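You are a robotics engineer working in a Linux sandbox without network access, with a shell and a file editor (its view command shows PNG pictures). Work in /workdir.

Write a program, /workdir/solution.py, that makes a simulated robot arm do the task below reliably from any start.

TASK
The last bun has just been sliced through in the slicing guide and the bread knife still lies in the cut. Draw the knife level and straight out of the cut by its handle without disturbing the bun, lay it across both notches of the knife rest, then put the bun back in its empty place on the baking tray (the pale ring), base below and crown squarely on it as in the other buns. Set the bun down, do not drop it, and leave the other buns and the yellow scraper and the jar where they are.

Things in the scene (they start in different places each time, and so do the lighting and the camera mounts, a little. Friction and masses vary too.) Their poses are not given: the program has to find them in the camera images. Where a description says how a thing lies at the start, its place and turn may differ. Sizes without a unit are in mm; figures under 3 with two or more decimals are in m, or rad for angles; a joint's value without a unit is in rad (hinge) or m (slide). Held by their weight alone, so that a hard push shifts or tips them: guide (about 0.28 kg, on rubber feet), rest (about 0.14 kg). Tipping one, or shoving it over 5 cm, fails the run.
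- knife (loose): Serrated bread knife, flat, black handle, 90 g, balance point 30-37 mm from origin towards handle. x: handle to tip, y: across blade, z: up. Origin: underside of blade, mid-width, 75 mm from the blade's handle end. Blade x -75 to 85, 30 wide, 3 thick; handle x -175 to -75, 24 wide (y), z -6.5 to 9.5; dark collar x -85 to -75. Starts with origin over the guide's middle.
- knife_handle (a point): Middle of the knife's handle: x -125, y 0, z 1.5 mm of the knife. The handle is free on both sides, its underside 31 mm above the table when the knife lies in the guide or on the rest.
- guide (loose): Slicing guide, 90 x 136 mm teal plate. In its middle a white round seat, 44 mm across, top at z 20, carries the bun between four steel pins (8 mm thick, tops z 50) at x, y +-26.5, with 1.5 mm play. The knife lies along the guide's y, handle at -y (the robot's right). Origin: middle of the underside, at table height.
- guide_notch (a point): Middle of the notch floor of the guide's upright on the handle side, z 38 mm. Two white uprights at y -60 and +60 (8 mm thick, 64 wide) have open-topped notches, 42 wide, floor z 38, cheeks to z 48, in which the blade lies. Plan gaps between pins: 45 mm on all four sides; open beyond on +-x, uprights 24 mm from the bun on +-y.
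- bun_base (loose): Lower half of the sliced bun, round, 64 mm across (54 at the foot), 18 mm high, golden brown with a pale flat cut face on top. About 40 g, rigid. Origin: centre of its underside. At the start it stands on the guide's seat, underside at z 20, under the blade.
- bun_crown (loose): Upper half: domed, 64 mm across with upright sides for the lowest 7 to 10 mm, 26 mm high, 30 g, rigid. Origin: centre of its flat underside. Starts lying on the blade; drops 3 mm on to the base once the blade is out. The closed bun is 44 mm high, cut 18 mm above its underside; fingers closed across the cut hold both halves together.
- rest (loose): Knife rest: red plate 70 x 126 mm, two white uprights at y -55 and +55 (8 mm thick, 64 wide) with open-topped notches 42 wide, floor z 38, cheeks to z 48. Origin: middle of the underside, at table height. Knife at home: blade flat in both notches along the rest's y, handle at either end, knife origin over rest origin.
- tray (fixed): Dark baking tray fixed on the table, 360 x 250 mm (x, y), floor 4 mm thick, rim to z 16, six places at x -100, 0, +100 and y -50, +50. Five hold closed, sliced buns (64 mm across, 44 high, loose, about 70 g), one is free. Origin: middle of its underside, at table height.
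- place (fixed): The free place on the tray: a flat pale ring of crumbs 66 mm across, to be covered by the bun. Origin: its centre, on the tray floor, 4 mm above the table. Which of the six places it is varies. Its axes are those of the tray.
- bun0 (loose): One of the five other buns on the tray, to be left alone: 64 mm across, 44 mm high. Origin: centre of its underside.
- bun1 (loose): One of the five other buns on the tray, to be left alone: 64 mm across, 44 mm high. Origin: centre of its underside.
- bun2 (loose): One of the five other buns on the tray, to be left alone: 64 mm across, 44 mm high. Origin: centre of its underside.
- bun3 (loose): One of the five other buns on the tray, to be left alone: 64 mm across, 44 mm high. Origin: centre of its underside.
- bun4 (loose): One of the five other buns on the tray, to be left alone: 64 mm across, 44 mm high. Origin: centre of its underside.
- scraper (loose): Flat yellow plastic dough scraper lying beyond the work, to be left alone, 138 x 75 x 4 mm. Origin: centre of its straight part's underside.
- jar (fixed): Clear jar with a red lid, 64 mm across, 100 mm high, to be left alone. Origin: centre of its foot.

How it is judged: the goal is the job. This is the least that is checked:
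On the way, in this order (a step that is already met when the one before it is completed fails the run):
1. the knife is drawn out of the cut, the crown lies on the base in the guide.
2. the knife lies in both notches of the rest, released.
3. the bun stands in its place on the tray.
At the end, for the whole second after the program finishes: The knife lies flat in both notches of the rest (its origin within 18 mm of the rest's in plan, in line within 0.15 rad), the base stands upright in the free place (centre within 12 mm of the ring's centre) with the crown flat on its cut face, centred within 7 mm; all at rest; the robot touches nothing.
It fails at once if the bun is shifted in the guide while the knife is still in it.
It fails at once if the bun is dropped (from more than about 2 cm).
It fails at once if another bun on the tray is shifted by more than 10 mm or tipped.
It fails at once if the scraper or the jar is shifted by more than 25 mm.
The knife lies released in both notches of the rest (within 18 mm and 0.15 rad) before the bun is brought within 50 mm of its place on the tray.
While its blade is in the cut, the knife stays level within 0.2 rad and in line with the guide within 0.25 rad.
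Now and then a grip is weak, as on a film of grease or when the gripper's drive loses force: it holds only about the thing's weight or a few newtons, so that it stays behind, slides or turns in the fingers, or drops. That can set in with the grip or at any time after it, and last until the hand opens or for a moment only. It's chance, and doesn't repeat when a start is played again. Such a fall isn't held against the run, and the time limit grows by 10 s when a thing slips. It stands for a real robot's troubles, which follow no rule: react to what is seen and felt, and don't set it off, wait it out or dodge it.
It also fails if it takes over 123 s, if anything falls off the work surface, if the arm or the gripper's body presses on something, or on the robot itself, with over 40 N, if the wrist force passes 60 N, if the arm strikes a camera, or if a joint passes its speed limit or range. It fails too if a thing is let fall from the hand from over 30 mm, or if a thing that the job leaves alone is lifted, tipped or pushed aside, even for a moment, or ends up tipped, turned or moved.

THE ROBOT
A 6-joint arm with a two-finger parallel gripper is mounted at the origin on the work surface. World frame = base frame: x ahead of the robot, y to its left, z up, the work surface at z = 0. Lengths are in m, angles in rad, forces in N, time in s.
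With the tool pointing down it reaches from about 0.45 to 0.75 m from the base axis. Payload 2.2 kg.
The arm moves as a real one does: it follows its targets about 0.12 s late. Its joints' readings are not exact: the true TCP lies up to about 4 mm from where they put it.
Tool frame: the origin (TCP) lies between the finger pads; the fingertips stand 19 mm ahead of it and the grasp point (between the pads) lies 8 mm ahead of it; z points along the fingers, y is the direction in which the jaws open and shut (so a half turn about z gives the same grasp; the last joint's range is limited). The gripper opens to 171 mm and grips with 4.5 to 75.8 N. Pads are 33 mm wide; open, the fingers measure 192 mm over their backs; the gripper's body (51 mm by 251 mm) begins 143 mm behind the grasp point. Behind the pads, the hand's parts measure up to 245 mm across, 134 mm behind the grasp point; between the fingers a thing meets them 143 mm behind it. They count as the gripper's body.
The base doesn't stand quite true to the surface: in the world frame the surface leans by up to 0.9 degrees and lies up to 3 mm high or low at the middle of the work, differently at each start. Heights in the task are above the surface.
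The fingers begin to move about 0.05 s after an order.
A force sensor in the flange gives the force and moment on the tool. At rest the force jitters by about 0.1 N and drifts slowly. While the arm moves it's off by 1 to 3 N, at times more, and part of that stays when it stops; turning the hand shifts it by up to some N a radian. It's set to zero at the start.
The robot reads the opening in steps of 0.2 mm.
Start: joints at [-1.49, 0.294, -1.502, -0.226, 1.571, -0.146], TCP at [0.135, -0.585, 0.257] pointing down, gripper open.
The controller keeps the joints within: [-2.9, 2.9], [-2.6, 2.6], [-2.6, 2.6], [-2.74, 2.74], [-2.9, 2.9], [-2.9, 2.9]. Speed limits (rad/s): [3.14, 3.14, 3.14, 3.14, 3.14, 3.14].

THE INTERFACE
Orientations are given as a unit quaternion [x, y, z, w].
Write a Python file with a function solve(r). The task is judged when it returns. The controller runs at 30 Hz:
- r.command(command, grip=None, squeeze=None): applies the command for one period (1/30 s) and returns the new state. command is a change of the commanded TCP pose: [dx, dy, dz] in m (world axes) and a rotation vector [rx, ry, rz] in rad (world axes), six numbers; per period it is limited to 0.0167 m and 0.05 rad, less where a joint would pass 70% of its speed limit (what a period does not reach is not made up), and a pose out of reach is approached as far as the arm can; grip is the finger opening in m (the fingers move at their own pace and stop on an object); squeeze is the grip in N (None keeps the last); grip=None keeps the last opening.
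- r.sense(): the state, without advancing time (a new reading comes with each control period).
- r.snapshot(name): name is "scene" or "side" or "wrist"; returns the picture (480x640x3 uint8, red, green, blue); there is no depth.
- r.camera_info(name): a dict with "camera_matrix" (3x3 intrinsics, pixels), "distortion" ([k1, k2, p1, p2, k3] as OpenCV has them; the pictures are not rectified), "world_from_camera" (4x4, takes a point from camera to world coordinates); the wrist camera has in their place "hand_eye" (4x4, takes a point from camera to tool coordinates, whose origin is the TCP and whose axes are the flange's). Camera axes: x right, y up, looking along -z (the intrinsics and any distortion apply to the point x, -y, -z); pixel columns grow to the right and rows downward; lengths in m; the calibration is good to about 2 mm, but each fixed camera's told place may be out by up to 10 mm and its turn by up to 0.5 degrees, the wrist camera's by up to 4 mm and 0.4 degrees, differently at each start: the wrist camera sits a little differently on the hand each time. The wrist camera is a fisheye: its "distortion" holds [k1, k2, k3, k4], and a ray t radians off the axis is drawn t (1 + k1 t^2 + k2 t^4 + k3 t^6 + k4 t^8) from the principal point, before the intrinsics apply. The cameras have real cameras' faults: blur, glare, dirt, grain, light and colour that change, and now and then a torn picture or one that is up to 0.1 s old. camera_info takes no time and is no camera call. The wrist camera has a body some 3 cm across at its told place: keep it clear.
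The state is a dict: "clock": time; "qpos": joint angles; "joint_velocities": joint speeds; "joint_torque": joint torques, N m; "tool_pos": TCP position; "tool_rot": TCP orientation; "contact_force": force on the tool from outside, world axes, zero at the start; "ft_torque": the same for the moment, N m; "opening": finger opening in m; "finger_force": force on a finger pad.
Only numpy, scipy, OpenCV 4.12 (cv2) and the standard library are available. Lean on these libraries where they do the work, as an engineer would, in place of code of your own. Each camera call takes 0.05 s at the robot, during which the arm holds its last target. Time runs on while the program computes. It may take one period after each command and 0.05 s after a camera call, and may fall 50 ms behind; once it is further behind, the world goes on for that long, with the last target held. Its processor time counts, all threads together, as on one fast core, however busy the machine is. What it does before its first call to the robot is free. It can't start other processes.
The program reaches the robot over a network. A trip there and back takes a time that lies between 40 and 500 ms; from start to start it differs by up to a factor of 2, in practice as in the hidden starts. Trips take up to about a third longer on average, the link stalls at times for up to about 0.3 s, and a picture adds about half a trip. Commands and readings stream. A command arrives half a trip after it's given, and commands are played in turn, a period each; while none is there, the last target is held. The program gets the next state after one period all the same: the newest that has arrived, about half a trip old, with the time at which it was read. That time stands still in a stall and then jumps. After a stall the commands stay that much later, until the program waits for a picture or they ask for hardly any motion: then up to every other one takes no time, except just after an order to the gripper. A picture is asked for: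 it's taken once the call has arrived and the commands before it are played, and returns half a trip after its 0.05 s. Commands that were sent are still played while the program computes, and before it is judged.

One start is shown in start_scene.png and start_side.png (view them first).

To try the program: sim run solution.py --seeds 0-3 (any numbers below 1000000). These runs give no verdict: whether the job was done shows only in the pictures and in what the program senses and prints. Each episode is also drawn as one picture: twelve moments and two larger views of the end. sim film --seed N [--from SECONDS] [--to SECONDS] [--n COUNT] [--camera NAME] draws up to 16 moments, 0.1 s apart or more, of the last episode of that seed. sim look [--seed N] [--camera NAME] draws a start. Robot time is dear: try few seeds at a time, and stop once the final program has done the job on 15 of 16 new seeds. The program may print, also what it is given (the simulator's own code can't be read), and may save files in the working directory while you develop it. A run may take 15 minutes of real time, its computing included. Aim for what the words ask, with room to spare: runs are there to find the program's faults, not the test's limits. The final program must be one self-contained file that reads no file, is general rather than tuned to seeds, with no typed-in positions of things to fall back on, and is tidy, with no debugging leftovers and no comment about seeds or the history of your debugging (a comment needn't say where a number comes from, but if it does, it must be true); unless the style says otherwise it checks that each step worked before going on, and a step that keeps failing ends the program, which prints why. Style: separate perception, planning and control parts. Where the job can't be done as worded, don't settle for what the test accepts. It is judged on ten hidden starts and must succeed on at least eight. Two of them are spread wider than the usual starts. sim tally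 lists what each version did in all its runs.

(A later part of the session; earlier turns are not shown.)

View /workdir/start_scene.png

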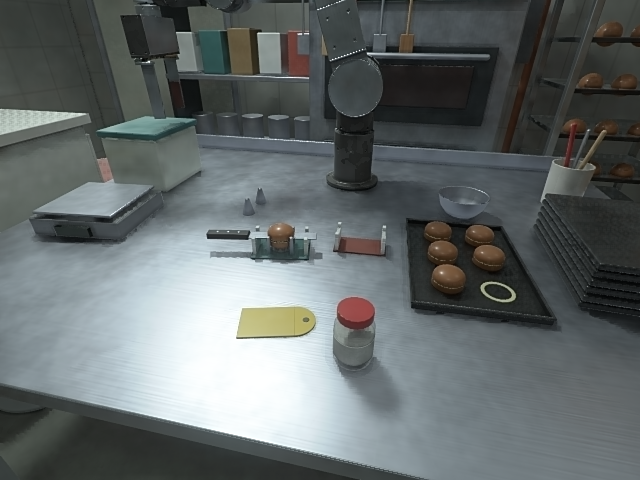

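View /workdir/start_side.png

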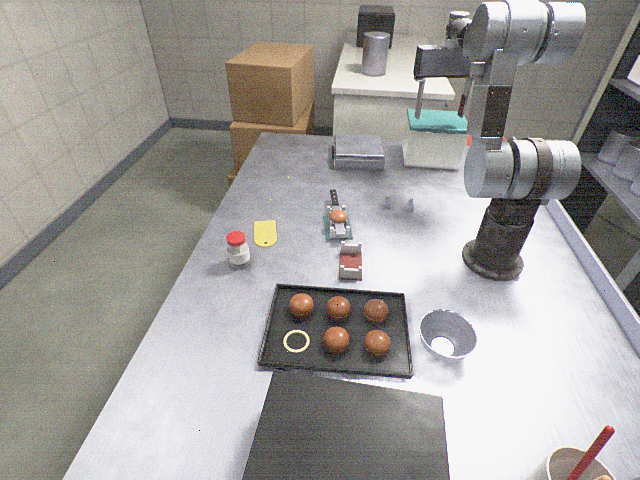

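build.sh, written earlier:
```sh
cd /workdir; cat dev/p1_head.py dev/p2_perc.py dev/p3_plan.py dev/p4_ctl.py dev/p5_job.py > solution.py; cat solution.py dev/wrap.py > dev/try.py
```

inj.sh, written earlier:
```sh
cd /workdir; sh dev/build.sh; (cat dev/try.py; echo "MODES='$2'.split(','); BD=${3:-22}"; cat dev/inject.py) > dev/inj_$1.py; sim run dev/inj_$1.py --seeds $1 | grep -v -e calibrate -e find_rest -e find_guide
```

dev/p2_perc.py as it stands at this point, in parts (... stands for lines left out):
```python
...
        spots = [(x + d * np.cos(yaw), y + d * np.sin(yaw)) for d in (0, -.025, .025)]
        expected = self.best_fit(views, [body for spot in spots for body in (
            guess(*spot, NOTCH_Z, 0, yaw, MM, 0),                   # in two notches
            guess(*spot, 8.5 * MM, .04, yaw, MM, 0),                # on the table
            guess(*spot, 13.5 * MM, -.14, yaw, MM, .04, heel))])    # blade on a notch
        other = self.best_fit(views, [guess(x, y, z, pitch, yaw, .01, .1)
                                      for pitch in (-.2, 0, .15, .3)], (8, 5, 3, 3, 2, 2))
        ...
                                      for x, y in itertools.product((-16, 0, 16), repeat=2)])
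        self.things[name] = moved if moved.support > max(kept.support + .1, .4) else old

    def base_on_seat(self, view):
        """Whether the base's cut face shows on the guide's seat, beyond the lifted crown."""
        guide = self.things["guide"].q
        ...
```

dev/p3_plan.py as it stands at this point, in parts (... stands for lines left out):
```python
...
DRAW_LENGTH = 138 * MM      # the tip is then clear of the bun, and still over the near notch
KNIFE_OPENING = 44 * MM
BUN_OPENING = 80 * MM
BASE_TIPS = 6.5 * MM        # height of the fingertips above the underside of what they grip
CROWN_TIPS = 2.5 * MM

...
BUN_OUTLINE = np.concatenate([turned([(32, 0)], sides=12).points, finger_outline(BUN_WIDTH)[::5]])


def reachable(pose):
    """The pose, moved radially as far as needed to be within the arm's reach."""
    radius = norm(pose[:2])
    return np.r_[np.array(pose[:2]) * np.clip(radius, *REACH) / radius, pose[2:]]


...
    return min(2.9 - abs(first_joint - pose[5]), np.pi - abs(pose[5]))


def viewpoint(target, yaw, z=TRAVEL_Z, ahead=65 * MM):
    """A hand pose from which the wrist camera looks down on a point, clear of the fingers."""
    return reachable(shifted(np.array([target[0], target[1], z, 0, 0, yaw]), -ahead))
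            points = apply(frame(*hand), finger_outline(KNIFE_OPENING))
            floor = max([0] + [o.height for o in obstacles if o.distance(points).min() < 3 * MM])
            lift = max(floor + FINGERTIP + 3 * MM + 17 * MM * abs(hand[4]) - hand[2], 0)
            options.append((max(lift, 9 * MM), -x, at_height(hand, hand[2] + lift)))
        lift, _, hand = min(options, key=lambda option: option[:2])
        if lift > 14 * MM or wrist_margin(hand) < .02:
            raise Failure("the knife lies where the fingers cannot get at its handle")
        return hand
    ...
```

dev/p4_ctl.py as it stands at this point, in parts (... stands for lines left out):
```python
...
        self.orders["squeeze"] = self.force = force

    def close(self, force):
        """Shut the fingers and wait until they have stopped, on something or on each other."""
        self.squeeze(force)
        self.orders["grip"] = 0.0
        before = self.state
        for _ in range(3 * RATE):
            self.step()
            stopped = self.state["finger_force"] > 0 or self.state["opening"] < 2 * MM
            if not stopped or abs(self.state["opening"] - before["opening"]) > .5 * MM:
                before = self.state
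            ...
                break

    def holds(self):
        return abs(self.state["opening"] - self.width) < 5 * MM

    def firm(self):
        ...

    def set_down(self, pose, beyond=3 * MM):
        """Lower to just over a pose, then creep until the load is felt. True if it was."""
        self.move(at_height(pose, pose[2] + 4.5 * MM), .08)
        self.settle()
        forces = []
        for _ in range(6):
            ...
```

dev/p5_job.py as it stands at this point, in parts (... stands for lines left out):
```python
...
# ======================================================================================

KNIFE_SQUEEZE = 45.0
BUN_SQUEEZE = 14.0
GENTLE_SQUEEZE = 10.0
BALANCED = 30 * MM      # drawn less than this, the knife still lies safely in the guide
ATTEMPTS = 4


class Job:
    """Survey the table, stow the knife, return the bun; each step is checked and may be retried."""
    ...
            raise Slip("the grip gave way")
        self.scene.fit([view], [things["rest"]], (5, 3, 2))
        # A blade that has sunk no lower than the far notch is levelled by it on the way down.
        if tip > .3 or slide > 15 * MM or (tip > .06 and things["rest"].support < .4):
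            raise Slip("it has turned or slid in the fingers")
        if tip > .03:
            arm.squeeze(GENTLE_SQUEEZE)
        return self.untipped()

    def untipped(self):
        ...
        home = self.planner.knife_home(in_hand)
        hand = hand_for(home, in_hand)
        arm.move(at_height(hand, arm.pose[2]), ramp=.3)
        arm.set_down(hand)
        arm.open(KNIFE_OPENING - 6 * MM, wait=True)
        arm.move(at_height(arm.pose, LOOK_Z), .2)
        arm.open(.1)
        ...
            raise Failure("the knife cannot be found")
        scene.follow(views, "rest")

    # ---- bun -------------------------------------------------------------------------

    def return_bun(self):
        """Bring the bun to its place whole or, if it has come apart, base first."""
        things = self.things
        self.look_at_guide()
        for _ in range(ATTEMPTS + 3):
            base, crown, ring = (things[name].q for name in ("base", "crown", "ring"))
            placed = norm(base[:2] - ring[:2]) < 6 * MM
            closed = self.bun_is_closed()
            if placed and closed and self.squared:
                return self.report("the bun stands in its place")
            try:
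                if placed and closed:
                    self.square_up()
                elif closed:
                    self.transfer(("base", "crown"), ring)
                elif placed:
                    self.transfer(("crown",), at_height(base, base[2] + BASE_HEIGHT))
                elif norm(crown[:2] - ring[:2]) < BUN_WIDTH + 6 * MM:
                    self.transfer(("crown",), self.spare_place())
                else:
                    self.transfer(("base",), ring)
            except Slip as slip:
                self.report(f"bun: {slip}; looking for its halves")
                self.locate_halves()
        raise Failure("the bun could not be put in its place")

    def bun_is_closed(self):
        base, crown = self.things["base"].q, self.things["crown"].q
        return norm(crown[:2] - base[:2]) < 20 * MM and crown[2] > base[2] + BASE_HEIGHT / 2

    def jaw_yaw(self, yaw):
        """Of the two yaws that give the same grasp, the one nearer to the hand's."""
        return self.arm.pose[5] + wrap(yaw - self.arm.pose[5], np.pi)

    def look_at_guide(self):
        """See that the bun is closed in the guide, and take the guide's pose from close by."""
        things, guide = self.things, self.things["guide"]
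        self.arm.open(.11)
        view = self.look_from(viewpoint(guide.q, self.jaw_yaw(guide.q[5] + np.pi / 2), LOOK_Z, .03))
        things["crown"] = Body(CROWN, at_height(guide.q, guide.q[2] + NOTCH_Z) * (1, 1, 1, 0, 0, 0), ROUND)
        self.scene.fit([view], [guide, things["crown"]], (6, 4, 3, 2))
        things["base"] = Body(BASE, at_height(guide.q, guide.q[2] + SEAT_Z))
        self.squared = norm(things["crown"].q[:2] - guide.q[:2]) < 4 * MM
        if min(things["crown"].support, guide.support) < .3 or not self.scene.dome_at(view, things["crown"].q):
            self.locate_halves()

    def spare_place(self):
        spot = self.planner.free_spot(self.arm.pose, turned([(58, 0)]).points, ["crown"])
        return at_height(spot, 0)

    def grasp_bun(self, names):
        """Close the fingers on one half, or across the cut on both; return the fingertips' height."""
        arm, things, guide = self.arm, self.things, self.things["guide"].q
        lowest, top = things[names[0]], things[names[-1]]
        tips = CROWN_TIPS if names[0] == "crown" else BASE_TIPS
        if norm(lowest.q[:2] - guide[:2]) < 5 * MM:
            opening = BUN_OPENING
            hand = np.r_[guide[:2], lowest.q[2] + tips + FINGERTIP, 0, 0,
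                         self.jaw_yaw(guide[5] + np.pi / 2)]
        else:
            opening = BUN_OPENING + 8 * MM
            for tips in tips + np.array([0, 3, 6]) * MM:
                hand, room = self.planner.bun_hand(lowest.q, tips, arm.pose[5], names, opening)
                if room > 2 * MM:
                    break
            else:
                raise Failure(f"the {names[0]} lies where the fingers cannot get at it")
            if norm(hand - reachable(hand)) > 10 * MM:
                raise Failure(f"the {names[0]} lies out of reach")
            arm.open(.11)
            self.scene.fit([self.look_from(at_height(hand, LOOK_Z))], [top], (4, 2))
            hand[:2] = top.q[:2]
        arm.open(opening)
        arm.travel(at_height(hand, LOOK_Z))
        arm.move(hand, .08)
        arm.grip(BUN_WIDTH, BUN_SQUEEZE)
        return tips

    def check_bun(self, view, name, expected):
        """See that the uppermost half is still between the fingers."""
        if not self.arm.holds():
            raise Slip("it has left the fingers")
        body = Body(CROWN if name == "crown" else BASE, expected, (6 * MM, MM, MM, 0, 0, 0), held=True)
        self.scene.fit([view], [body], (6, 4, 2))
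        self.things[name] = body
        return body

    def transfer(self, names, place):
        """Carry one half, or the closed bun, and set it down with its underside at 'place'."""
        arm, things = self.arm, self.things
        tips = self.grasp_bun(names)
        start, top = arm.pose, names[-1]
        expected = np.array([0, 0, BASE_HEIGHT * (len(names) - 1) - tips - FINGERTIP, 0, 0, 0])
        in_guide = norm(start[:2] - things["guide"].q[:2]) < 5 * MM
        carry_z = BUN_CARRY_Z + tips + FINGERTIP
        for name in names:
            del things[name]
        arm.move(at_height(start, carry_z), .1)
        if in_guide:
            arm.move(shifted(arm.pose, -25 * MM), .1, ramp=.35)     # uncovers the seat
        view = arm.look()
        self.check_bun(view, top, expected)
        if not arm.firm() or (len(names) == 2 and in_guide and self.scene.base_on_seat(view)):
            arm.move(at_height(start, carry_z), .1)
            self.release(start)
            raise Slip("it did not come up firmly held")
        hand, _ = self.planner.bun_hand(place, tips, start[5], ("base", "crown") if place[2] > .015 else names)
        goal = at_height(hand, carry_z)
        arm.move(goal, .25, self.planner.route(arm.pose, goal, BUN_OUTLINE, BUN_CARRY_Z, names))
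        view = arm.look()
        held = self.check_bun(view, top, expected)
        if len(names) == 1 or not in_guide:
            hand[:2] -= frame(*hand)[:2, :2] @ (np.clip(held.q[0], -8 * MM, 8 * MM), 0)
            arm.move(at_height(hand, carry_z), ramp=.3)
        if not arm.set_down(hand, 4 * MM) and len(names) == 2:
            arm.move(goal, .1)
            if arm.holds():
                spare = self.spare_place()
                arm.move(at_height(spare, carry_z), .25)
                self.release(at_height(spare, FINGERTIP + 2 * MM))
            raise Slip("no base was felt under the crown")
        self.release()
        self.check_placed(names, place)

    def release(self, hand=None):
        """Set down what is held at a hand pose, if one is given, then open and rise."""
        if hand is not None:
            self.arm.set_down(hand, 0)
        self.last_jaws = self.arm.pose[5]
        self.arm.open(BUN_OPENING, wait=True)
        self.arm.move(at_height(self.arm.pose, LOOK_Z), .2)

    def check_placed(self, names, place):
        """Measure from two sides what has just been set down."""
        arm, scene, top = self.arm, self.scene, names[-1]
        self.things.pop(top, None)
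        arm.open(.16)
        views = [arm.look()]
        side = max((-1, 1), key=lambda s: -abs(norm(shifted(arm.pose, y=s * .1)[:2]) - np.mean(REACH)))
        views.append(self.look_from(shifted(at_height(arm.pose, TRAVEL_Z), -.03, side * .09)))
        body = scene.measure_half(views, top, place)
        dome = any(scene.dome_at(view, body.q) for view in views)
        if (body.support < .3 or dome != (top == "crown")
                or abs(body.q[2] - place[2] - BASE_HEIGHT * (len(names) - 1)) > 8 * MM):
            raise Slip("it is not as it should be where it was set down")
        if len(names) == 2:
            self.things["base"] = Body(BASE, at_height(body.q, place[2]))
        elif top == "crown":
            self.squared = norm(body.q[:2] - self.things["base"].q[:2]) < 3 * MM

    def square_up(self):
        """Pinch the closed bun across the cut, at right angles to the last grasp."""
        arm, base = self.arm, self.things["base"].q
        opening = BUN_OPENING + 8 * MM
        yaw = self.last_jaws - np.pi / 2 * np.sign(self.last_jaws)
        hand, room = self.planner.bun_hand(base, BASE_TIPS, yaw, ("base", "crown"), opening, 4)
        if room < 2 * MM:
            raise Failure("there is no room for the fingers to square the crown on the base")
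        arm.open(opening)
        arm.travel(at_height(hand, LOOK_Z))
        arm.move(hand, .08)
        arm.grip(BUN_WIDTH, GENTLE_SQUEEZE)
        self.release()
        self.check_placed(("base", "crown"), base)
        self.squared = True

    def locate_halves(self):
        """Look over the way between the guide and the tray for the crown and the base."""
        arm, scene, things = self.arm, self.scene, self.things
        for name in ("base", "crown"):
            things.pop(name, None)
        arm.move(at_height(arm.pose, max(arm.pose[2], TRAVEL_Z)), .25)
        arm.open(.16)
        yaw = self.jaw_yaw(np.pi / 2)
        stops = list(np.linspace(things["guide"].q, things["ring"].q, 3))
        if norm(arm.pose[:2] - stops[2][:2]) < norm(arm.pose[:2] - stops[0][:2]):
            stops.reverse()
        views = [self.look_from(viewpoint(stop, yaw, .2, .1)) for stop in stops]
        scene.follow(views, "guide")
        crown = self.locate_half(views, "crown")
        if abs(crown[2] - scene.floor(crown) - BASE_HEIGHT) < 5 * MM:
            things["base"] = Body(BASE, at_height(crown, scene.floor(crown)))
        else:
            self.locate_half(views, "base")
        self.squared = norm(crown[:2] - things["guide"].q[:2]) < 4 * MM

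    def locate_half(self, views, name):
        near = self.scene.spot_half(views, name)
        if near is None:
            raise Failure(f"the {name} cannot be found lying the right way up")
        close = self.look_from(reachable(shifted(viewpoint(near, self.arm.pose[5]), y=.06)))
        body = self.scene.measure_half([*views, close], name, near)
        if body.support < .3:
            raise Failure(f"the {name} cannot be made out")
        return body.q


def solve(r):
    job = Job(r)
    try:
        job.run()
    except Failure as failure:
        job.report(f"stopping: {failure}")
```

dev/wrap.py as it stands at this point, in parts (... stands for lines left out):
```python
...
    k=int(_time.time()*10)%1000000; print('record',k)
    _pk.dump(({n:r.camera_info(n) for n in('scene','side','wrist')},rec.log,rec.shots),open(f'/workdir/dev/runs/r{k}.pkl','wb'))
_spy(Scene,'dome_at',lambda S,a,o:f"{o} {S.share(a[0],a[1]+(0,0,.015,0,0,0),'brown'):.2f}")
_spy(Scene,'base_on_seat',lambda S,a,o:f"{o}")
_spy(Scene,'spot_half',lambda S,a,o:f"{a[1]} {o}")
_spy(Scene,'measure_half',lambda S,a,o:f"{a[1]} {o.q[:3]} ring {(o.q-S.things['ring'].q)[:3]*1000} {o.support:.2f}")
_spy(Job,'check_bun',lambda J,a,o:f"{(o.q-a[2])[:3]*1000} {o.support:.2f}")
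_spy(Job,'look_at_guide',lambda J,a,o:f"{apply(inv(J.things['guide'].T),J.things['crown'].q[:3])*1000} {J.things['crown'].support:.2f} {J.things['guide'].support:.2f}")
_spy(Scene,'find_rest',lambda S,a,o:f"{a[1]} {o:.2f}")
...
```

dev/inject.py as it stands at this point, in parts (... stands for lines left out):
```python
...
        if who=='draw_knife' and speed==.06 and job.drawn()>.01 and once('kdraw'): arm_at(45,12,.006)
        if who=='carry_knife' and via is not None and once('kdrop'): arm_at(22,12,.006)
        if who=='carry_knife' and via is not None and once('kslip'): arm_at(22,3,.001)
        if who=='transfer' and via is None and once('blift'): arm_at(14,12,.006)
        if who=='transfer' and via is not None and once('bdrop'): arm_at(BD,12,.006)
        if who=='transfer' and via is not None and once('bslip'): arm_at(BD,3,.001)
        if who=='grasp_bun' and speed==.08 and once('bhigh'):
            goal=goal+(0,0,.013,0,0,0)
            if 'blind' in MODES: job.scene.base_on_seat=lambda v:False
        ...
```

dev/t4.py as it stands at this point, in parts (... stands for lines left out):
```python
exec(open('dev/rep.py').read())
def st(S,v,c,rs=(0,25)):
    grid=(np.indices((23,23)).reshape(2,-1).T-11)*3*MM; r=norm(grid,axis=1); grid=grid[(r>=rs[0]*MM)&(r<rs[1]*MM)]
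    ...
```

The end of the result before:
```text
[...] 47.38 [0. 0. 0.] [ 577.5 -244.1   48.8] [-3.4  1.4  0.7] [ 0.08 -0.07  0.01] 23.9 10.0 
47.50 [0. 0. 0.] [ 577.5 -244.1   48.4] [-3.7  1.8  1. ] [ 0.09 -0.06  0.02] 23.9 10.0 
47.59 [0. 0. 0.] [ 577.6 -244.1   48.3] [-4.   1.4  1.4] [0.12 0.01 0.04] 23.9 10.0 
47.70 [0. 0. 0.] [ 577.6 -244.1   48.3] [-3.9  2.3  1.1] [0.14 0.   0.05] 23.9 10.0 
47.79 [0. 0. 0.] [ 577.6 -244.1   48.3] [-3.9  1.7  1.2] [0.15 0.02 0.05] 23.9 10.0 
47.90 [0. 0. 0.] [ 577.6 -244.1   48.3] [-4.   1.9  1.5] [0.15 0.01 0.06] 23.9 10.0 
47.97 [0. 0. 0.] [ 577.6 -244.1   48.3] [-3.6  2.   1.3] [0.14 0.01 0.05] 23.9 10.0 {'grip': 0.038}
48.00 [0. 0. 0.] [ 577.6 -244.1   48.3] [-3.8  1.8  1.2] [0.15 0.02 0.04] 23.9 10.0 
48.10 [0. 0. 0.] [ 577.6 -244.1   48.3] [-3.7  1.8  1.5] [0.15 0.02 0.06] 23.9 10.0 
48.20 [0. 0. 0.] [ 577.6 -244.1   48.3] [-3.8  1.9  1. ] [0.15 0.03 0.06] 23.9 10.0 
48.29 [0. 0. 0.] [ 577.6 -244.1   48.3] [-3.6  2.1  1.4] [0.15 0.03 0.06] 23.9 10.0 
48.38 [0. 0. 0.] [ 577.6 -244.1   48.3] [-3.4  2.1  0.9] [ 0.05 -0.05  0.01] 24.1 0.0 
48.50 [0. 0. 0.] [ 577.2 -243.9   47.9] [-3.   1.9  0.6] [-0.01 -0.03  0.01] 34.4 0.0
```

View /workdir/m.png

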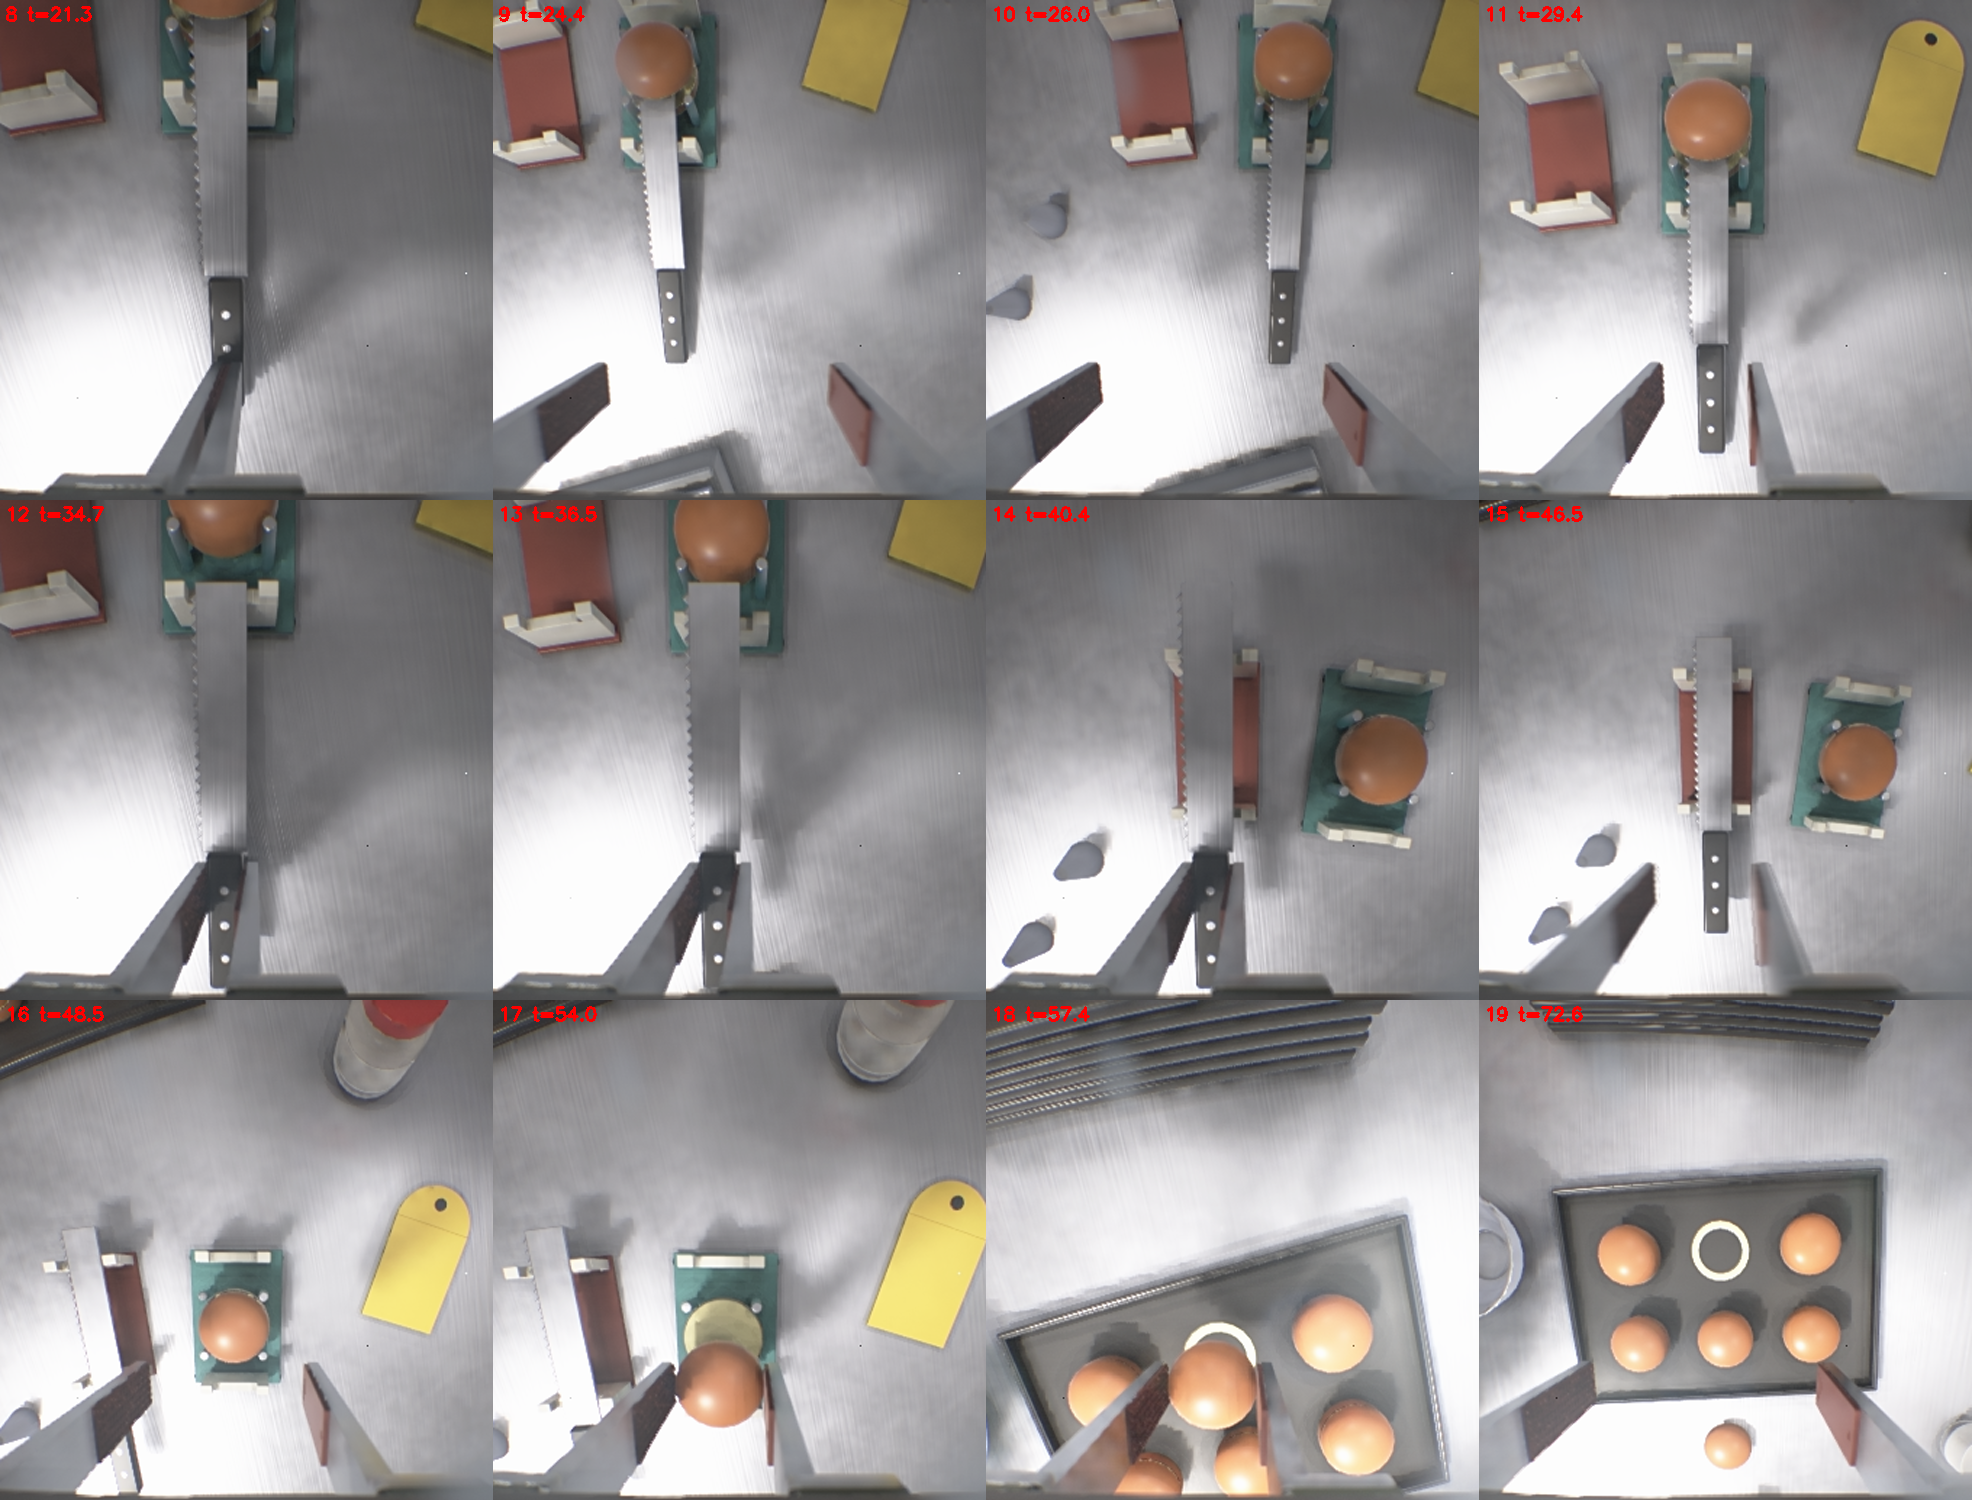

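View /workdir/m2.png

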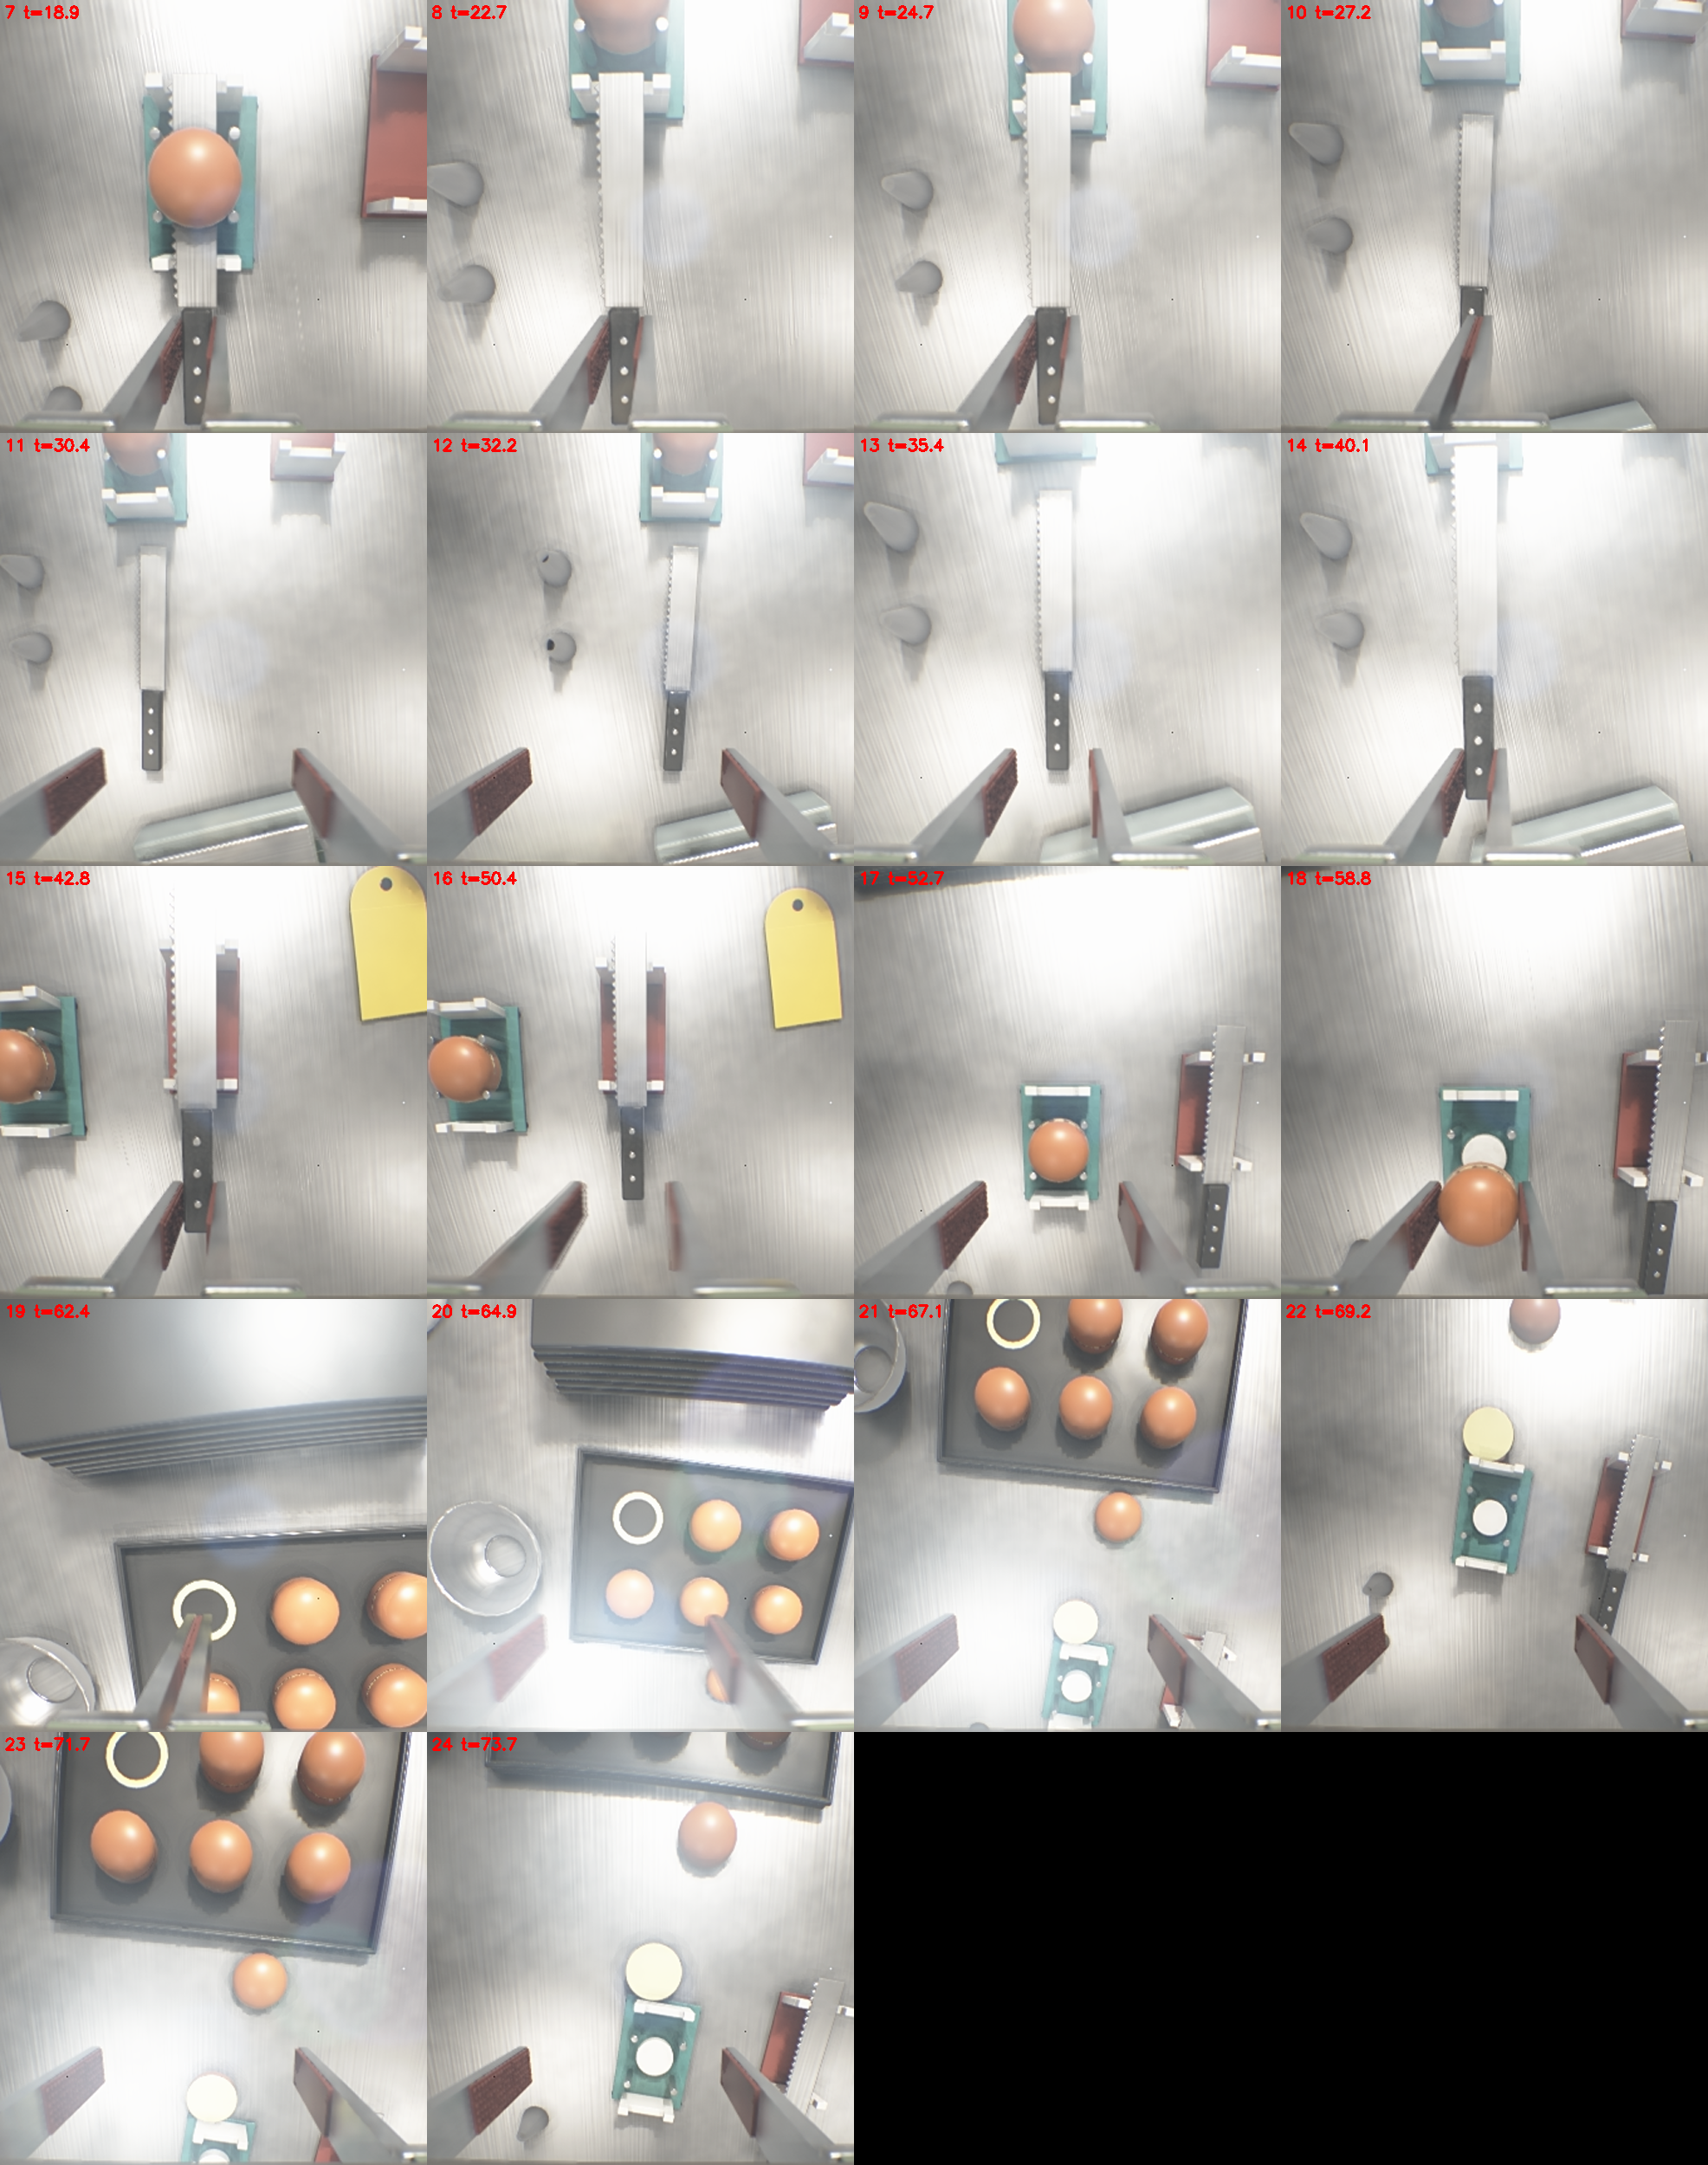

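```bash
cd /workdir; python3 - <<'E'
p='/workdir/dev/p2_perc.py'; s=open(p).read()
a=s.index('    def base_on_seat'); b=s.index('    def share')
s=s[:a]+'''    def base_on_seat(self, view, crown):
        """Whether the base's outline shows in the guide beyond the lifted crown, or the seat's."""
        guide = self.things["guide"].q
        base, seat = (self.best_fit([view], [Body(parts, at_height(guide, guide[2] + z),
                                                  (MM, MM, 0, 0, 0, 0))], (3, 2))
                      for parts, z in ((CUT_FACE, NOTCH_Z), (SEAT, SEAT_Z)))
        self.dbg = base.support, seat.support
        return base.support > max(seat.support, .3)

'''+s[b:]
s=s.replace("def base_on_seat(self, view, crown)","def base_on_seat(self, view)")
s=s.replace("guess(*spot, 8.5 * MM, .04, yaw, MM, 0),                # on the table","guess(*spot, 8.5 * MM, .04, yaw, 3 * MM, 0),            # on the table").replace("guess(*spot, 13.5 * MM, -.14, yaw, MM, .04, heel))])    # blade on a notch","guess(*spot, 13.5 * MM, -.14, yaw, 2 * MM, .04, heel))])    # blade on a notch")
open(p,'w').write(s)
p='/workdir/dev/p1_head.py'; s=open(p).read()
s=s.replace('JAR = ','CUT_FACE = [turned([(32, 0)], "light")]\nSEAT = [turned([(22, 0)], "light")]\nJAR = ')
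open(p,'w').write(s)
p='/workdir/dev/p3_plan.py'; s=open(p).read()
s=s.replace('''            options.append((max(lift, 9 * MM), -x, at_height(hand, hand[2] + lift)))
        lift, _, hand = min(options, key=lambda option: option[:2])
''','''            options.append((lift - .08 * x * MM, lift, at_height(hand, hand[2] + lift)))
        _, lift, hand = min(options, key=lambda option: option[0])
''')
open(p,'w').write(s)

p='/workdir/dev/p4_ctl.py'; s=open(p).read()
s=s.replace('''        """Shut the fingers and wait until they have stopped, on something or on each other."""
        self.squeeze(force)
        self.orders["grip"] = 0.0
''','''        """Shut the fingers and wait until they have stopped.

        They are sent only a little past the thing's width, so that they still straddle it if it
        slips out under the hand.
        """
        self.squeeze(force)
        self.orders["grip"] = self.width - 4 * MM
''').replace('self.state["opening"] < 2 * MM','self.state["opening"] < self.width - 3 * MM').replace('''        return abs(self.state["opening"] - self.width) < 5 * MM''','''        return -2.5 * MM < self.state["opening"] - self.width < 4 * MM''')
s=s.replace('''        self.move(at_height(pose, pose[2] + 4.5 * MM), .08)
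''','''        if not self.move(at_height(pose, pose[2] + 4.5 * MM), .09, until=lambda: not self.holds()):
            raise Slip("it left the fingers on the way down")
''')
open(p,'w').write(s)

p='/workdir/dev/p5_job.py'; s=open(p).read()
s=s.replace('''        if tip > .03:
            arm.squeeze(GENTLE_SQUEEZE)
''','').replace('''        arm.set_down(hand)
''','''        arm.squeeze(GENTLE_SQUEEZE)     # lets the notches level the blade
        arm.set_down(hand)
''').replace("(tip > .06 and things","(tip > .13 and things").replace("GENTLE_SQUEEZE = 10.0","GENTLE_SQUEEZE = 14.0").replace("BUN_SQUEEZE = 14.0\n","").replace("BUN_SQUEEZE","GENTLE_SQUEEZE")
a=s.index('    # ---- bun ---')
s=s[:a]+'''    # ---- bun -------------------------------------------------------------------------

    def return_bun(self):
        """Bring the bun to its place whole or, if it has come apart, base first."""
        self.look_at_guide()
        for _ in range(2 * ATTEMPTS):
            base, crown, ring = (self.things[name].q for name in ("base", "crown", "ring"))
            apart = norm(crown[:2] - base[:2])
            placed = norm(base[:2] - ring[:2]) < 7 * MM
            closed = apart < 14 * MM and abs(crown[2] - base[2] - BASE_HEIGHT) < 5 * MM
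            if placed and closed and self.squared:
                return self.report("the bun stands in its place")
            try:
                if placed and closed:
                    self.square_up()
                elif closed:
                    self.transfer(WHOLE, ring)
                elif placed:
                    self.transfer(("crown",), at_height(base, base[2] + BASE_HEIGHT))
                elif apart < BUN_WIDTH - 6 * MM or norm(crown[:2] - ring[:2]) < BUN_WIDTH + 6 * MM:
                    self.transfer(("crown",), self.spare_place(crown))
                else:
                    self.transfer(("base",), ring)
            except Slip as slip:
                self.report(f"bun: {slip}; looking for it again")
                self.rise()
                if closed and self.in_guide(base) and norm(self.arm.pose[:2] - base[:2]) < 40 * MM:
                    self.look_at_guide()
                else:
                    self.locate_halves()
        raise Failure("the bun could not be put in its place")

    def in_guide(self, pose):
        return norm(pose[:2] - self.things["guide"].q[:2]) < 4 * MM

    def nearer_yaw(self, yaw):
        """Of the two yaws that give the same grasp, the one nearer to the hand's."""
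        here = self.arm.pose[5]
        yaw = here + wrap(yaw - here, np.pi)
        return yaw if abs(yaw) < 2.6 else wrap(yaw + np.pi)

    def spare_place(self, near):
        """A pose on bare table with room for the crown and the fingers."""
        near = np.r_[near[:2], 0, 0, 0, self.arm.pose[5]]
        return self.planner.free_spot(near, SPARE_OUTLINE, ["crown"])

    def look_at_guide(self):
        """See that the bun is closed in the guide, and take the guide's pose from close by."""
        things, guide = self.things, self.things["guide"]
        self.arm.open(.11)
        view = self.look_from(viewpoint(guide.q, self.nearer_yaw(guide.q[5] + np.pi / 2), ahead=.02))
        things.pop("base", None)
        crown = things["crown"] = Body(CROWN, (*guide.q[:2], guide.q[2] + NOTCH_Z, 0, 0, 0), ROUND)
        self.scene.fit([view], [guide, crown], (6, 4, 3, 2))
        things["base"] = Body(BASE, at_height(guide.q, guide.q[2] + SEAT_Z))
        self.squared = True
        if not (min(crown.support, guide.support) > .3 and self.in_guide(crown.q)
                and self.scene.dome_at(view, crown.q)):
            self.locate_halves()

    def grasp_bun(self, names):
        """Close the fingers on one half, or across the cut on both; return the fingertips' height."""
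        arm, things, guide = self.arm, self.things, self.things["guide"].q
        lowest, top = things[names[0]], things[names[-1]]
        tips = CROWN_TIPS if names[0] == "crown" else BASE_TIPS
        if self.in_guide(lowest.q):
            opening = BUN_OPENING
            hand = np.r_[guide[:2], lowest.q[2] + tips + FINGERTIP, 0, 0,
                         self.nearer_yaw(guide[5] + np.pi / 2)]
        else:
            hand, tips, opening = self.planner.loose_grasp(names, tips, arm.pose[5])
            arm.open(.11)
            self.scene.fit([self.look_from(at_height(hand, LOOK_Z))], [top], (5, 3, 2))
            hand[:2] = top.q[:2]
        arm.open(opening)
        arm.travel(at_height(hand, LOOK_Z))
        arm.move(hand, .1)
        arm.grip(BUN_WIDTH, GENTLE_SQUEEZE)
        return tips

    def lift_bun(self, names, tips):
        """Lift what was grasped and see that all of it came; return how far ahead it sits."""
        arm, start = self.arm, self.arm.pose
        over = at_height(start, BUN_CARRY_Z + tips + FINGERTIP)
        from_seat = names == WHOLE and self.in_guide(start)
        for name in names:
            del self.things[name]
        arm.move(over, .1)
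        if from_seat:
            arm.move(shifted(over, -25 * MM), .1, ramp=.35)     # uncovers the seat
        view = arm.look()
        if not arm.holds():
            raise Slip("it stayed behind")
        top = self.scene.half_in_hand(view, names[-1], BASE_HEIGHT * (len(names) - 1) - tips - FINGERTIP)
        if not arm.firm() or (from_seat and self.scene.base_on_seat(view)):
            arm.move(over, .1)
            arm.set_down(start, 0)
            raise Slip("it did not come up whole and firmly held")
        return np.clip(top.q[0], -6 * MM, 6 * MM) if top.support > .4 and not from_seat else 0.0

    def transfer(self, names, place):
        """Carry one half, or the closed bun, and set it down with its underside at 'place'."""
        arm = self.arm
        tips = self.grasp_bun(names)
        ahead = self.lift_bun(names, tips)
        hand, _ = self.planner.bun_hand(place, tips, arm.pose[5], WHOLE if names == ("crown",) else names)
        hand = shifted(hand, -ahead)
        over = at_height(hand, arm.pose[2])
        arm.move(over, .25, self.planner.route(arm.pose, over, BUN_OUTLINE, BUN_CARRY_Z, names))
        arm.settle()
        if not arm.holds():
            raise Slip("it has left the fingers")
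        if not arm.set_down(hand, 4 * MM) and names == WHOLE:
            arm.move(over, .15)
            spare = self.spare_place(over)
            arm.move(at_height(spare, over[2]))
            arm.set_down(at_height(spare, FINGERTIP + CROWN_TIPS), 0)
            raise Slip("no base was felt under the crown")
        self.rise()
        self.check_placed(names, place)

    def rise(self):
        """Open the fingers and take them up, clear of everything."""
        self.last_jaws = self.arm.pose[5]
        self.arm.open(BUN_OPENING, wait=True)
        self.arm.move(at_height(self.arm.pose, max(self.arm.pose[2], LOOK_Z)), .25)

    def check_placed(self, names, place):
        """Measure what has just been set down; a second view tells a whole bun from a crown."""
        arm, scene, top = self.arm, self.scene, names[-1]
        expected = at_height(place, place[2] + BASE_HEIGHT * (len(names) - 1))
        arm.open(.16)
        views = [arm.look()]
        if top == "crown":
            sides = [shifted(at_height(arm.pose, TRAVEL_Z), -.03, y) for y in (-.09, .09)]
            views.append(self.look_from(min(sides, key=lambda p: abs(norm(p[:2]) - np.mean(REACH)))))
        body = scene.measure_half(views, top, place)
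        dome = any(scene.dome_at(view, body.q) for view in views)
        if body.support < .3 or dome != (top == "crown") or abs(body.q[2] - expected[2]) > 8 * MM:
            raise Slip("it is not as it should be where it was set down")
        if names == WHOLE:
            self.things["base"] = Body(BASE, at_height(body.q, place[2]))
        elif top == "crown":
            self.squared = norm(body.q[:2] - self.things["base"].q[:2]) < 3.5 * MM

    def square_up(self):
        """Pinch the closed bun across the cut, at right angles to the last grasp."""
        arm, base = self.arm, self.things["base"].q
        yaw = self.last_jaws - np.copysign(np.pi / 2, self.last_jaws)
        hand, room = self.planner.bun_hand(base, BASE_TIPS, yaw, WHOLE, WIDE_OPENING, turns=4)
        if room < 2 * MM:
            raise Failure("there is no room for the fingers to square the crown on the base")
        arm.open(WIDE_OPENING)
        arm.travel(at_height(hand, LOOK_Z))
        arm.move(hand, .1)
        arm.grip(BUN_WIDTH, GENTLE_SQUEEZE)
        self.rise()
        self.check_placed(WHOLE, base)
        self.squared = True

    def locate_halves(self):
        """Look over the way between the guide and the tray for the crown and the base."""
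        arm, scene, things = self.arm, self.scene, self.things
        for name in WHOLE:
            things.pop(name, None)
        arm.open(.16)
        yaw = self.nearer_yaw(np.pi / 2)
        stops = list(np.linspace(things["guide"].q, things["ring"].q, 3))
        if norm(arm.pose[:2] - stops[2][:2]) < norm(arm.pose[:2] - stops[0][:2]):
            stops.reverse()
        views = [self.look_from(viewpoint(stop, yaw, .2, .12)) for stop in stops]
        scene.follow(views, "guide")
        crown = self.locate_half(views, "crown")
        if crown is None:
            raise Failure("the crown cannot be found lying the right way up")
        raised = crown[2] - scene.floor(crown)
        if abs(raised - BASE_HEIGHT) < 5 * MM or self.locate_half(views, "base") is None:
            if raised < BASE_HEIGHT / 2:
                raise Failure("the base cannot be found lying the right way up")
            guide = things["guide"].q
            under = guide if norm(crown[:2] - guide[:2]) < 30 * MM else crown
            things["base"] = Body(BASE, at_height(under, scene.floor(under)))
        self.squared = self.in_guide(crown)

    def locate_half(self, views, name):
        """The pose of a bun half, with a closer look if the views do not settle it; or None."""
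        scene = self.scene
        near = scene.spot_half(views, name)
        if near is None:
            return None
        body = scene.measure_half(views, name, near)
        if body.support < .5 or len(scene.outlines(views, [body])) < 2:
            close = self.look_from(reachable(shifted(viewpoint(near, self.arm.pose[5]), y=.07)))
            body = scene.measure_half([*views, close], name, near)
        return body.q if body.support > .35 else None


def solve(r):
    job = Job(r)
    try:
        job.run()
    except Failure as failure:
        job.report(f"stopping: {failure}")
'''
s=s.replace("ATTEMPTS = 4\n",'ATTEMPTS = 4\nWHOLE = ("base", "crown")\n')
open(p,'w').write(s)

p='/workdir/dev/p2_perc.py'; s=open(p).read()
s=s.replace('''    def base_on_seat''','''    def half_in_hand(self, view, name, z):
        """The uppermost held half, with its underside at height z in the hand frame."""
        self.things.pop(name, None)
        self.things[name] = self.best_fit([view], [Body(
            CROWN if name == "crown" else BASE, (0, 0, z, 0, 0, 0), (6 * MM, MM, MM, 0, 0, 0),
            held=True)], (6, 4, 2))
        return self.things[name]

    def base_on_seat''')
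open(p,'w').write(s)
p='/workdir/dev/p3_plan.py'; s=open(p).read()
s=s.replace("z=TRAVEL_Z, ahead","z=LOOK_Z, ahead").replace("BASE_TIPS =","WIDE_OPENING = 90 * MM      # for a bun whose halves may not be in line\nBASE_TIPS =",1)
s=s.replace("\n\n\ndef reachable","\nSPARE_OUTLINE = turned([(56, 0)]).points\n\n\ndef reachable")
s=s.rstrip()+'''

    def loose_grasp(self, names, tips, yaw):
        """(hand pose, fingertip height, opening) for halves that lie outside the guide's seat."""
        centre = self.scene.things[names[0]].q
        if norm(centre - reachable(centre)) > 15 * MM:
            raise Failure(f"the {names[0]} lies out of reach")
        openings = (WIDE_OPENING, BUN_OPENING, BUN_WIDTH + 8 * MM)[len(names) == 1:]
        for raised, opening in itertools.product((0, 3 * MM, 6 * MM), openings):
            hand, room = self.bun_hand(centre, tips + raised, yaw, names, opening)
            if room > 2 * MM:
                return hand, tips + raised, opening
        raise Failure(f"the {names[0]} lies where the fingers cannot get at it")


'''
open(p,'w').write(s)
p='/workdir/dev/wrap.py'; s=open(p).read()
s=s.replace('''_spy(Job,'check_bun',lambda J,a,o:f"{(o.q-a[2])[:3]*1000} {o.support:.2f}")''','''_spy(Scene,'half_in_hand',lambda J,a,o:f"{o.q[:2]*1000} {o.support:.2f}")''').replace('''_spy(Scene,'base_on_seat',lambda S,a,o:f"{o}")''','''_spy(Scene,'base_on_seat',lambda S,a,o:f"{o} {getattr(S,'dbg','')}")''')
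open(p,'w').write(s)
p='/workdir/dev/inject.py'; s=open(p).read()
s=s.replace("grip=0.0","grip=job.arm.width-.004").replace("who=='transfer' and via is None","who=='lift_bun'").replace("who=='grasp_bun' and speed==.08","who=='grasp_bun' and speed==.1")
open(p,'w').write(s)
E
sh dev/build.sh; cat > dev/t4.py <<'E'
exec(open('dev/rep.py').read())
for k,i in ((217640,17),(219571,18),(215064,13),(215061,13),(215157,13),(213759,17)):
    S,V=survey(k); del S.things['base'],S.things['knife']
    v=V[i]; b=S.half_in_hand(v,'crown',-.0075); print(S.to_table(v.hand_pose)[:3,3],b.q[:3],b.support,S.base_on_seat(v),S.dbg)
E
python3 dev/t4.py | grep -v votes;  sh dev/inj.sh 1 kslip,blift
```

```text
[ 0.5804 -0.1748  0.0899] [ 0.0009 -0.0002 -0.0075] 0.10958807605629954 True (0.7708255595825821, 0.009375167027556005)
[ 0.4225 -0.1308  0.0894] [-0.0005 -0.0004 -0.0075] 0.5061946980835438 False (0.08582909423032323, 0.7431825223257835)
[ 0.5804 -0.175   0.09  ] [ 0.0009 -0.0005 -0.0075] 0.5136339039310818 False (0.08217133672244414, 0.6677669829288323)
[ 0.6102 -0.0148  0.0898] [ 0.0004 -0.0004 -0.0075] 0.4583934625563054 False (0.00947036091196849, 0.6779084394311967)
[ 0.482  -0.1784  0.0895] [-0.0001 -0.0005 -0.0075] 0.48620646147664165 False (0.037976059098141335, 0.731204391681757)
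[0.4679 0.0541 0.0891] [-0.0021  0.0004 -0.0076] 0.7805974030956802 False (0.059951376355890255, 0.6131352863211242)
seed 1: ran (87.9 s, 2.58 s of it while the program computed)
  peaks (forces smoothed over 0.04 s; joint_speed as a share of its limit): {'wrist_N': 17.73, 'joint_speed': 0.48}
  printed:
          ring [0.43  0.243 0.   ] 0.91 rest [ 0.7   -0.027  0.013] 0.76 knife [0.437 0.001 1.578] 0.74 guide [0.437 0.001 0.005] 0.56
     14.0 s  found the guide, the knife, the rest and the free place
        18.5 close 0.0238 44.9
        20.6 knife_in_hand [-0.1941  0.3021  0.0095  0.      0.0477  2.0667] 0.71
        24.6 knife_in_hand [ 0.2591  0.403   0.1709  0.     -0.5147  2.7203] 0.65
     24.6 s  the knife is out of the cut
        26.8 knife_in_hand [ 0.2532  0.4976  0.1742  0.     -0.5239  2.2129] 0.56
        INJECT 27.675
     29.7 s  knife: it has left the fingers; letting go to grip it afresh
        35.1 find_knife [ 0.5178 -0.1375  0.0009  0.      0.04    1.3698] 0.67
        35.1 knife_is_home False [-0.184  -0.1076  0.001   0.      0.04    1.3565] 0.67 0.76
        40.8 close 0.0239 6.0
        42.6 close 0.0238 45.0
        45.0 knife_in_hand [-0.4821  0.5585  0.0691  0.     -0.232   3.3082] 0.51
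        48.3 knife_in_hand [-0.5894 -0.1395  0.0275  0.     -0.1141 -1.1844] 0.52
        53.6 set_down False dz -3.0
        56.4 knife_is_home True [0.001  0.0005 0.0378 0.     0.     1.5687] 0.72 0.69
        56.4 knife_is_home True [0.001  0.0005 0.0378 0.     0.     1.5687] 0.72 0.69
     56.4 s  the knife lies on the rest
        59.2 dome_at True 1.00
        59.2 look_at_guide [-0.4172 -1.8184 37.9528] 0.73 0.72
        62.6 close 0.0638 14.0
        INJECT 63.075
     65.3 s  bun: it stayed behind; looking for it again
        68.4 dome_at True 1.00
        68.4 look_at_guide [-0.4158 -1.6873 38.0372] 0.78 0.76
        71.8 close 0.0638 14.0
        74.5 half_in_hand [-0.8035 -0.1499] 0.51
        74.5 base_on_seat False (0.02720836543227734, 0.7545078843846333)
        81.1 set_down True dz -0.3
        86.2 measure_half crown [0.4312 0.2418 0.0221] ring [ 1.0868 -1.2227 18.1129] 0.64
        86.2 dome_at True 1.00
     86.2 s  the bun stands in its place
    record 222327
seed 1 drawn, picture: /workdir/pics/film_21_1.png
1 run
```

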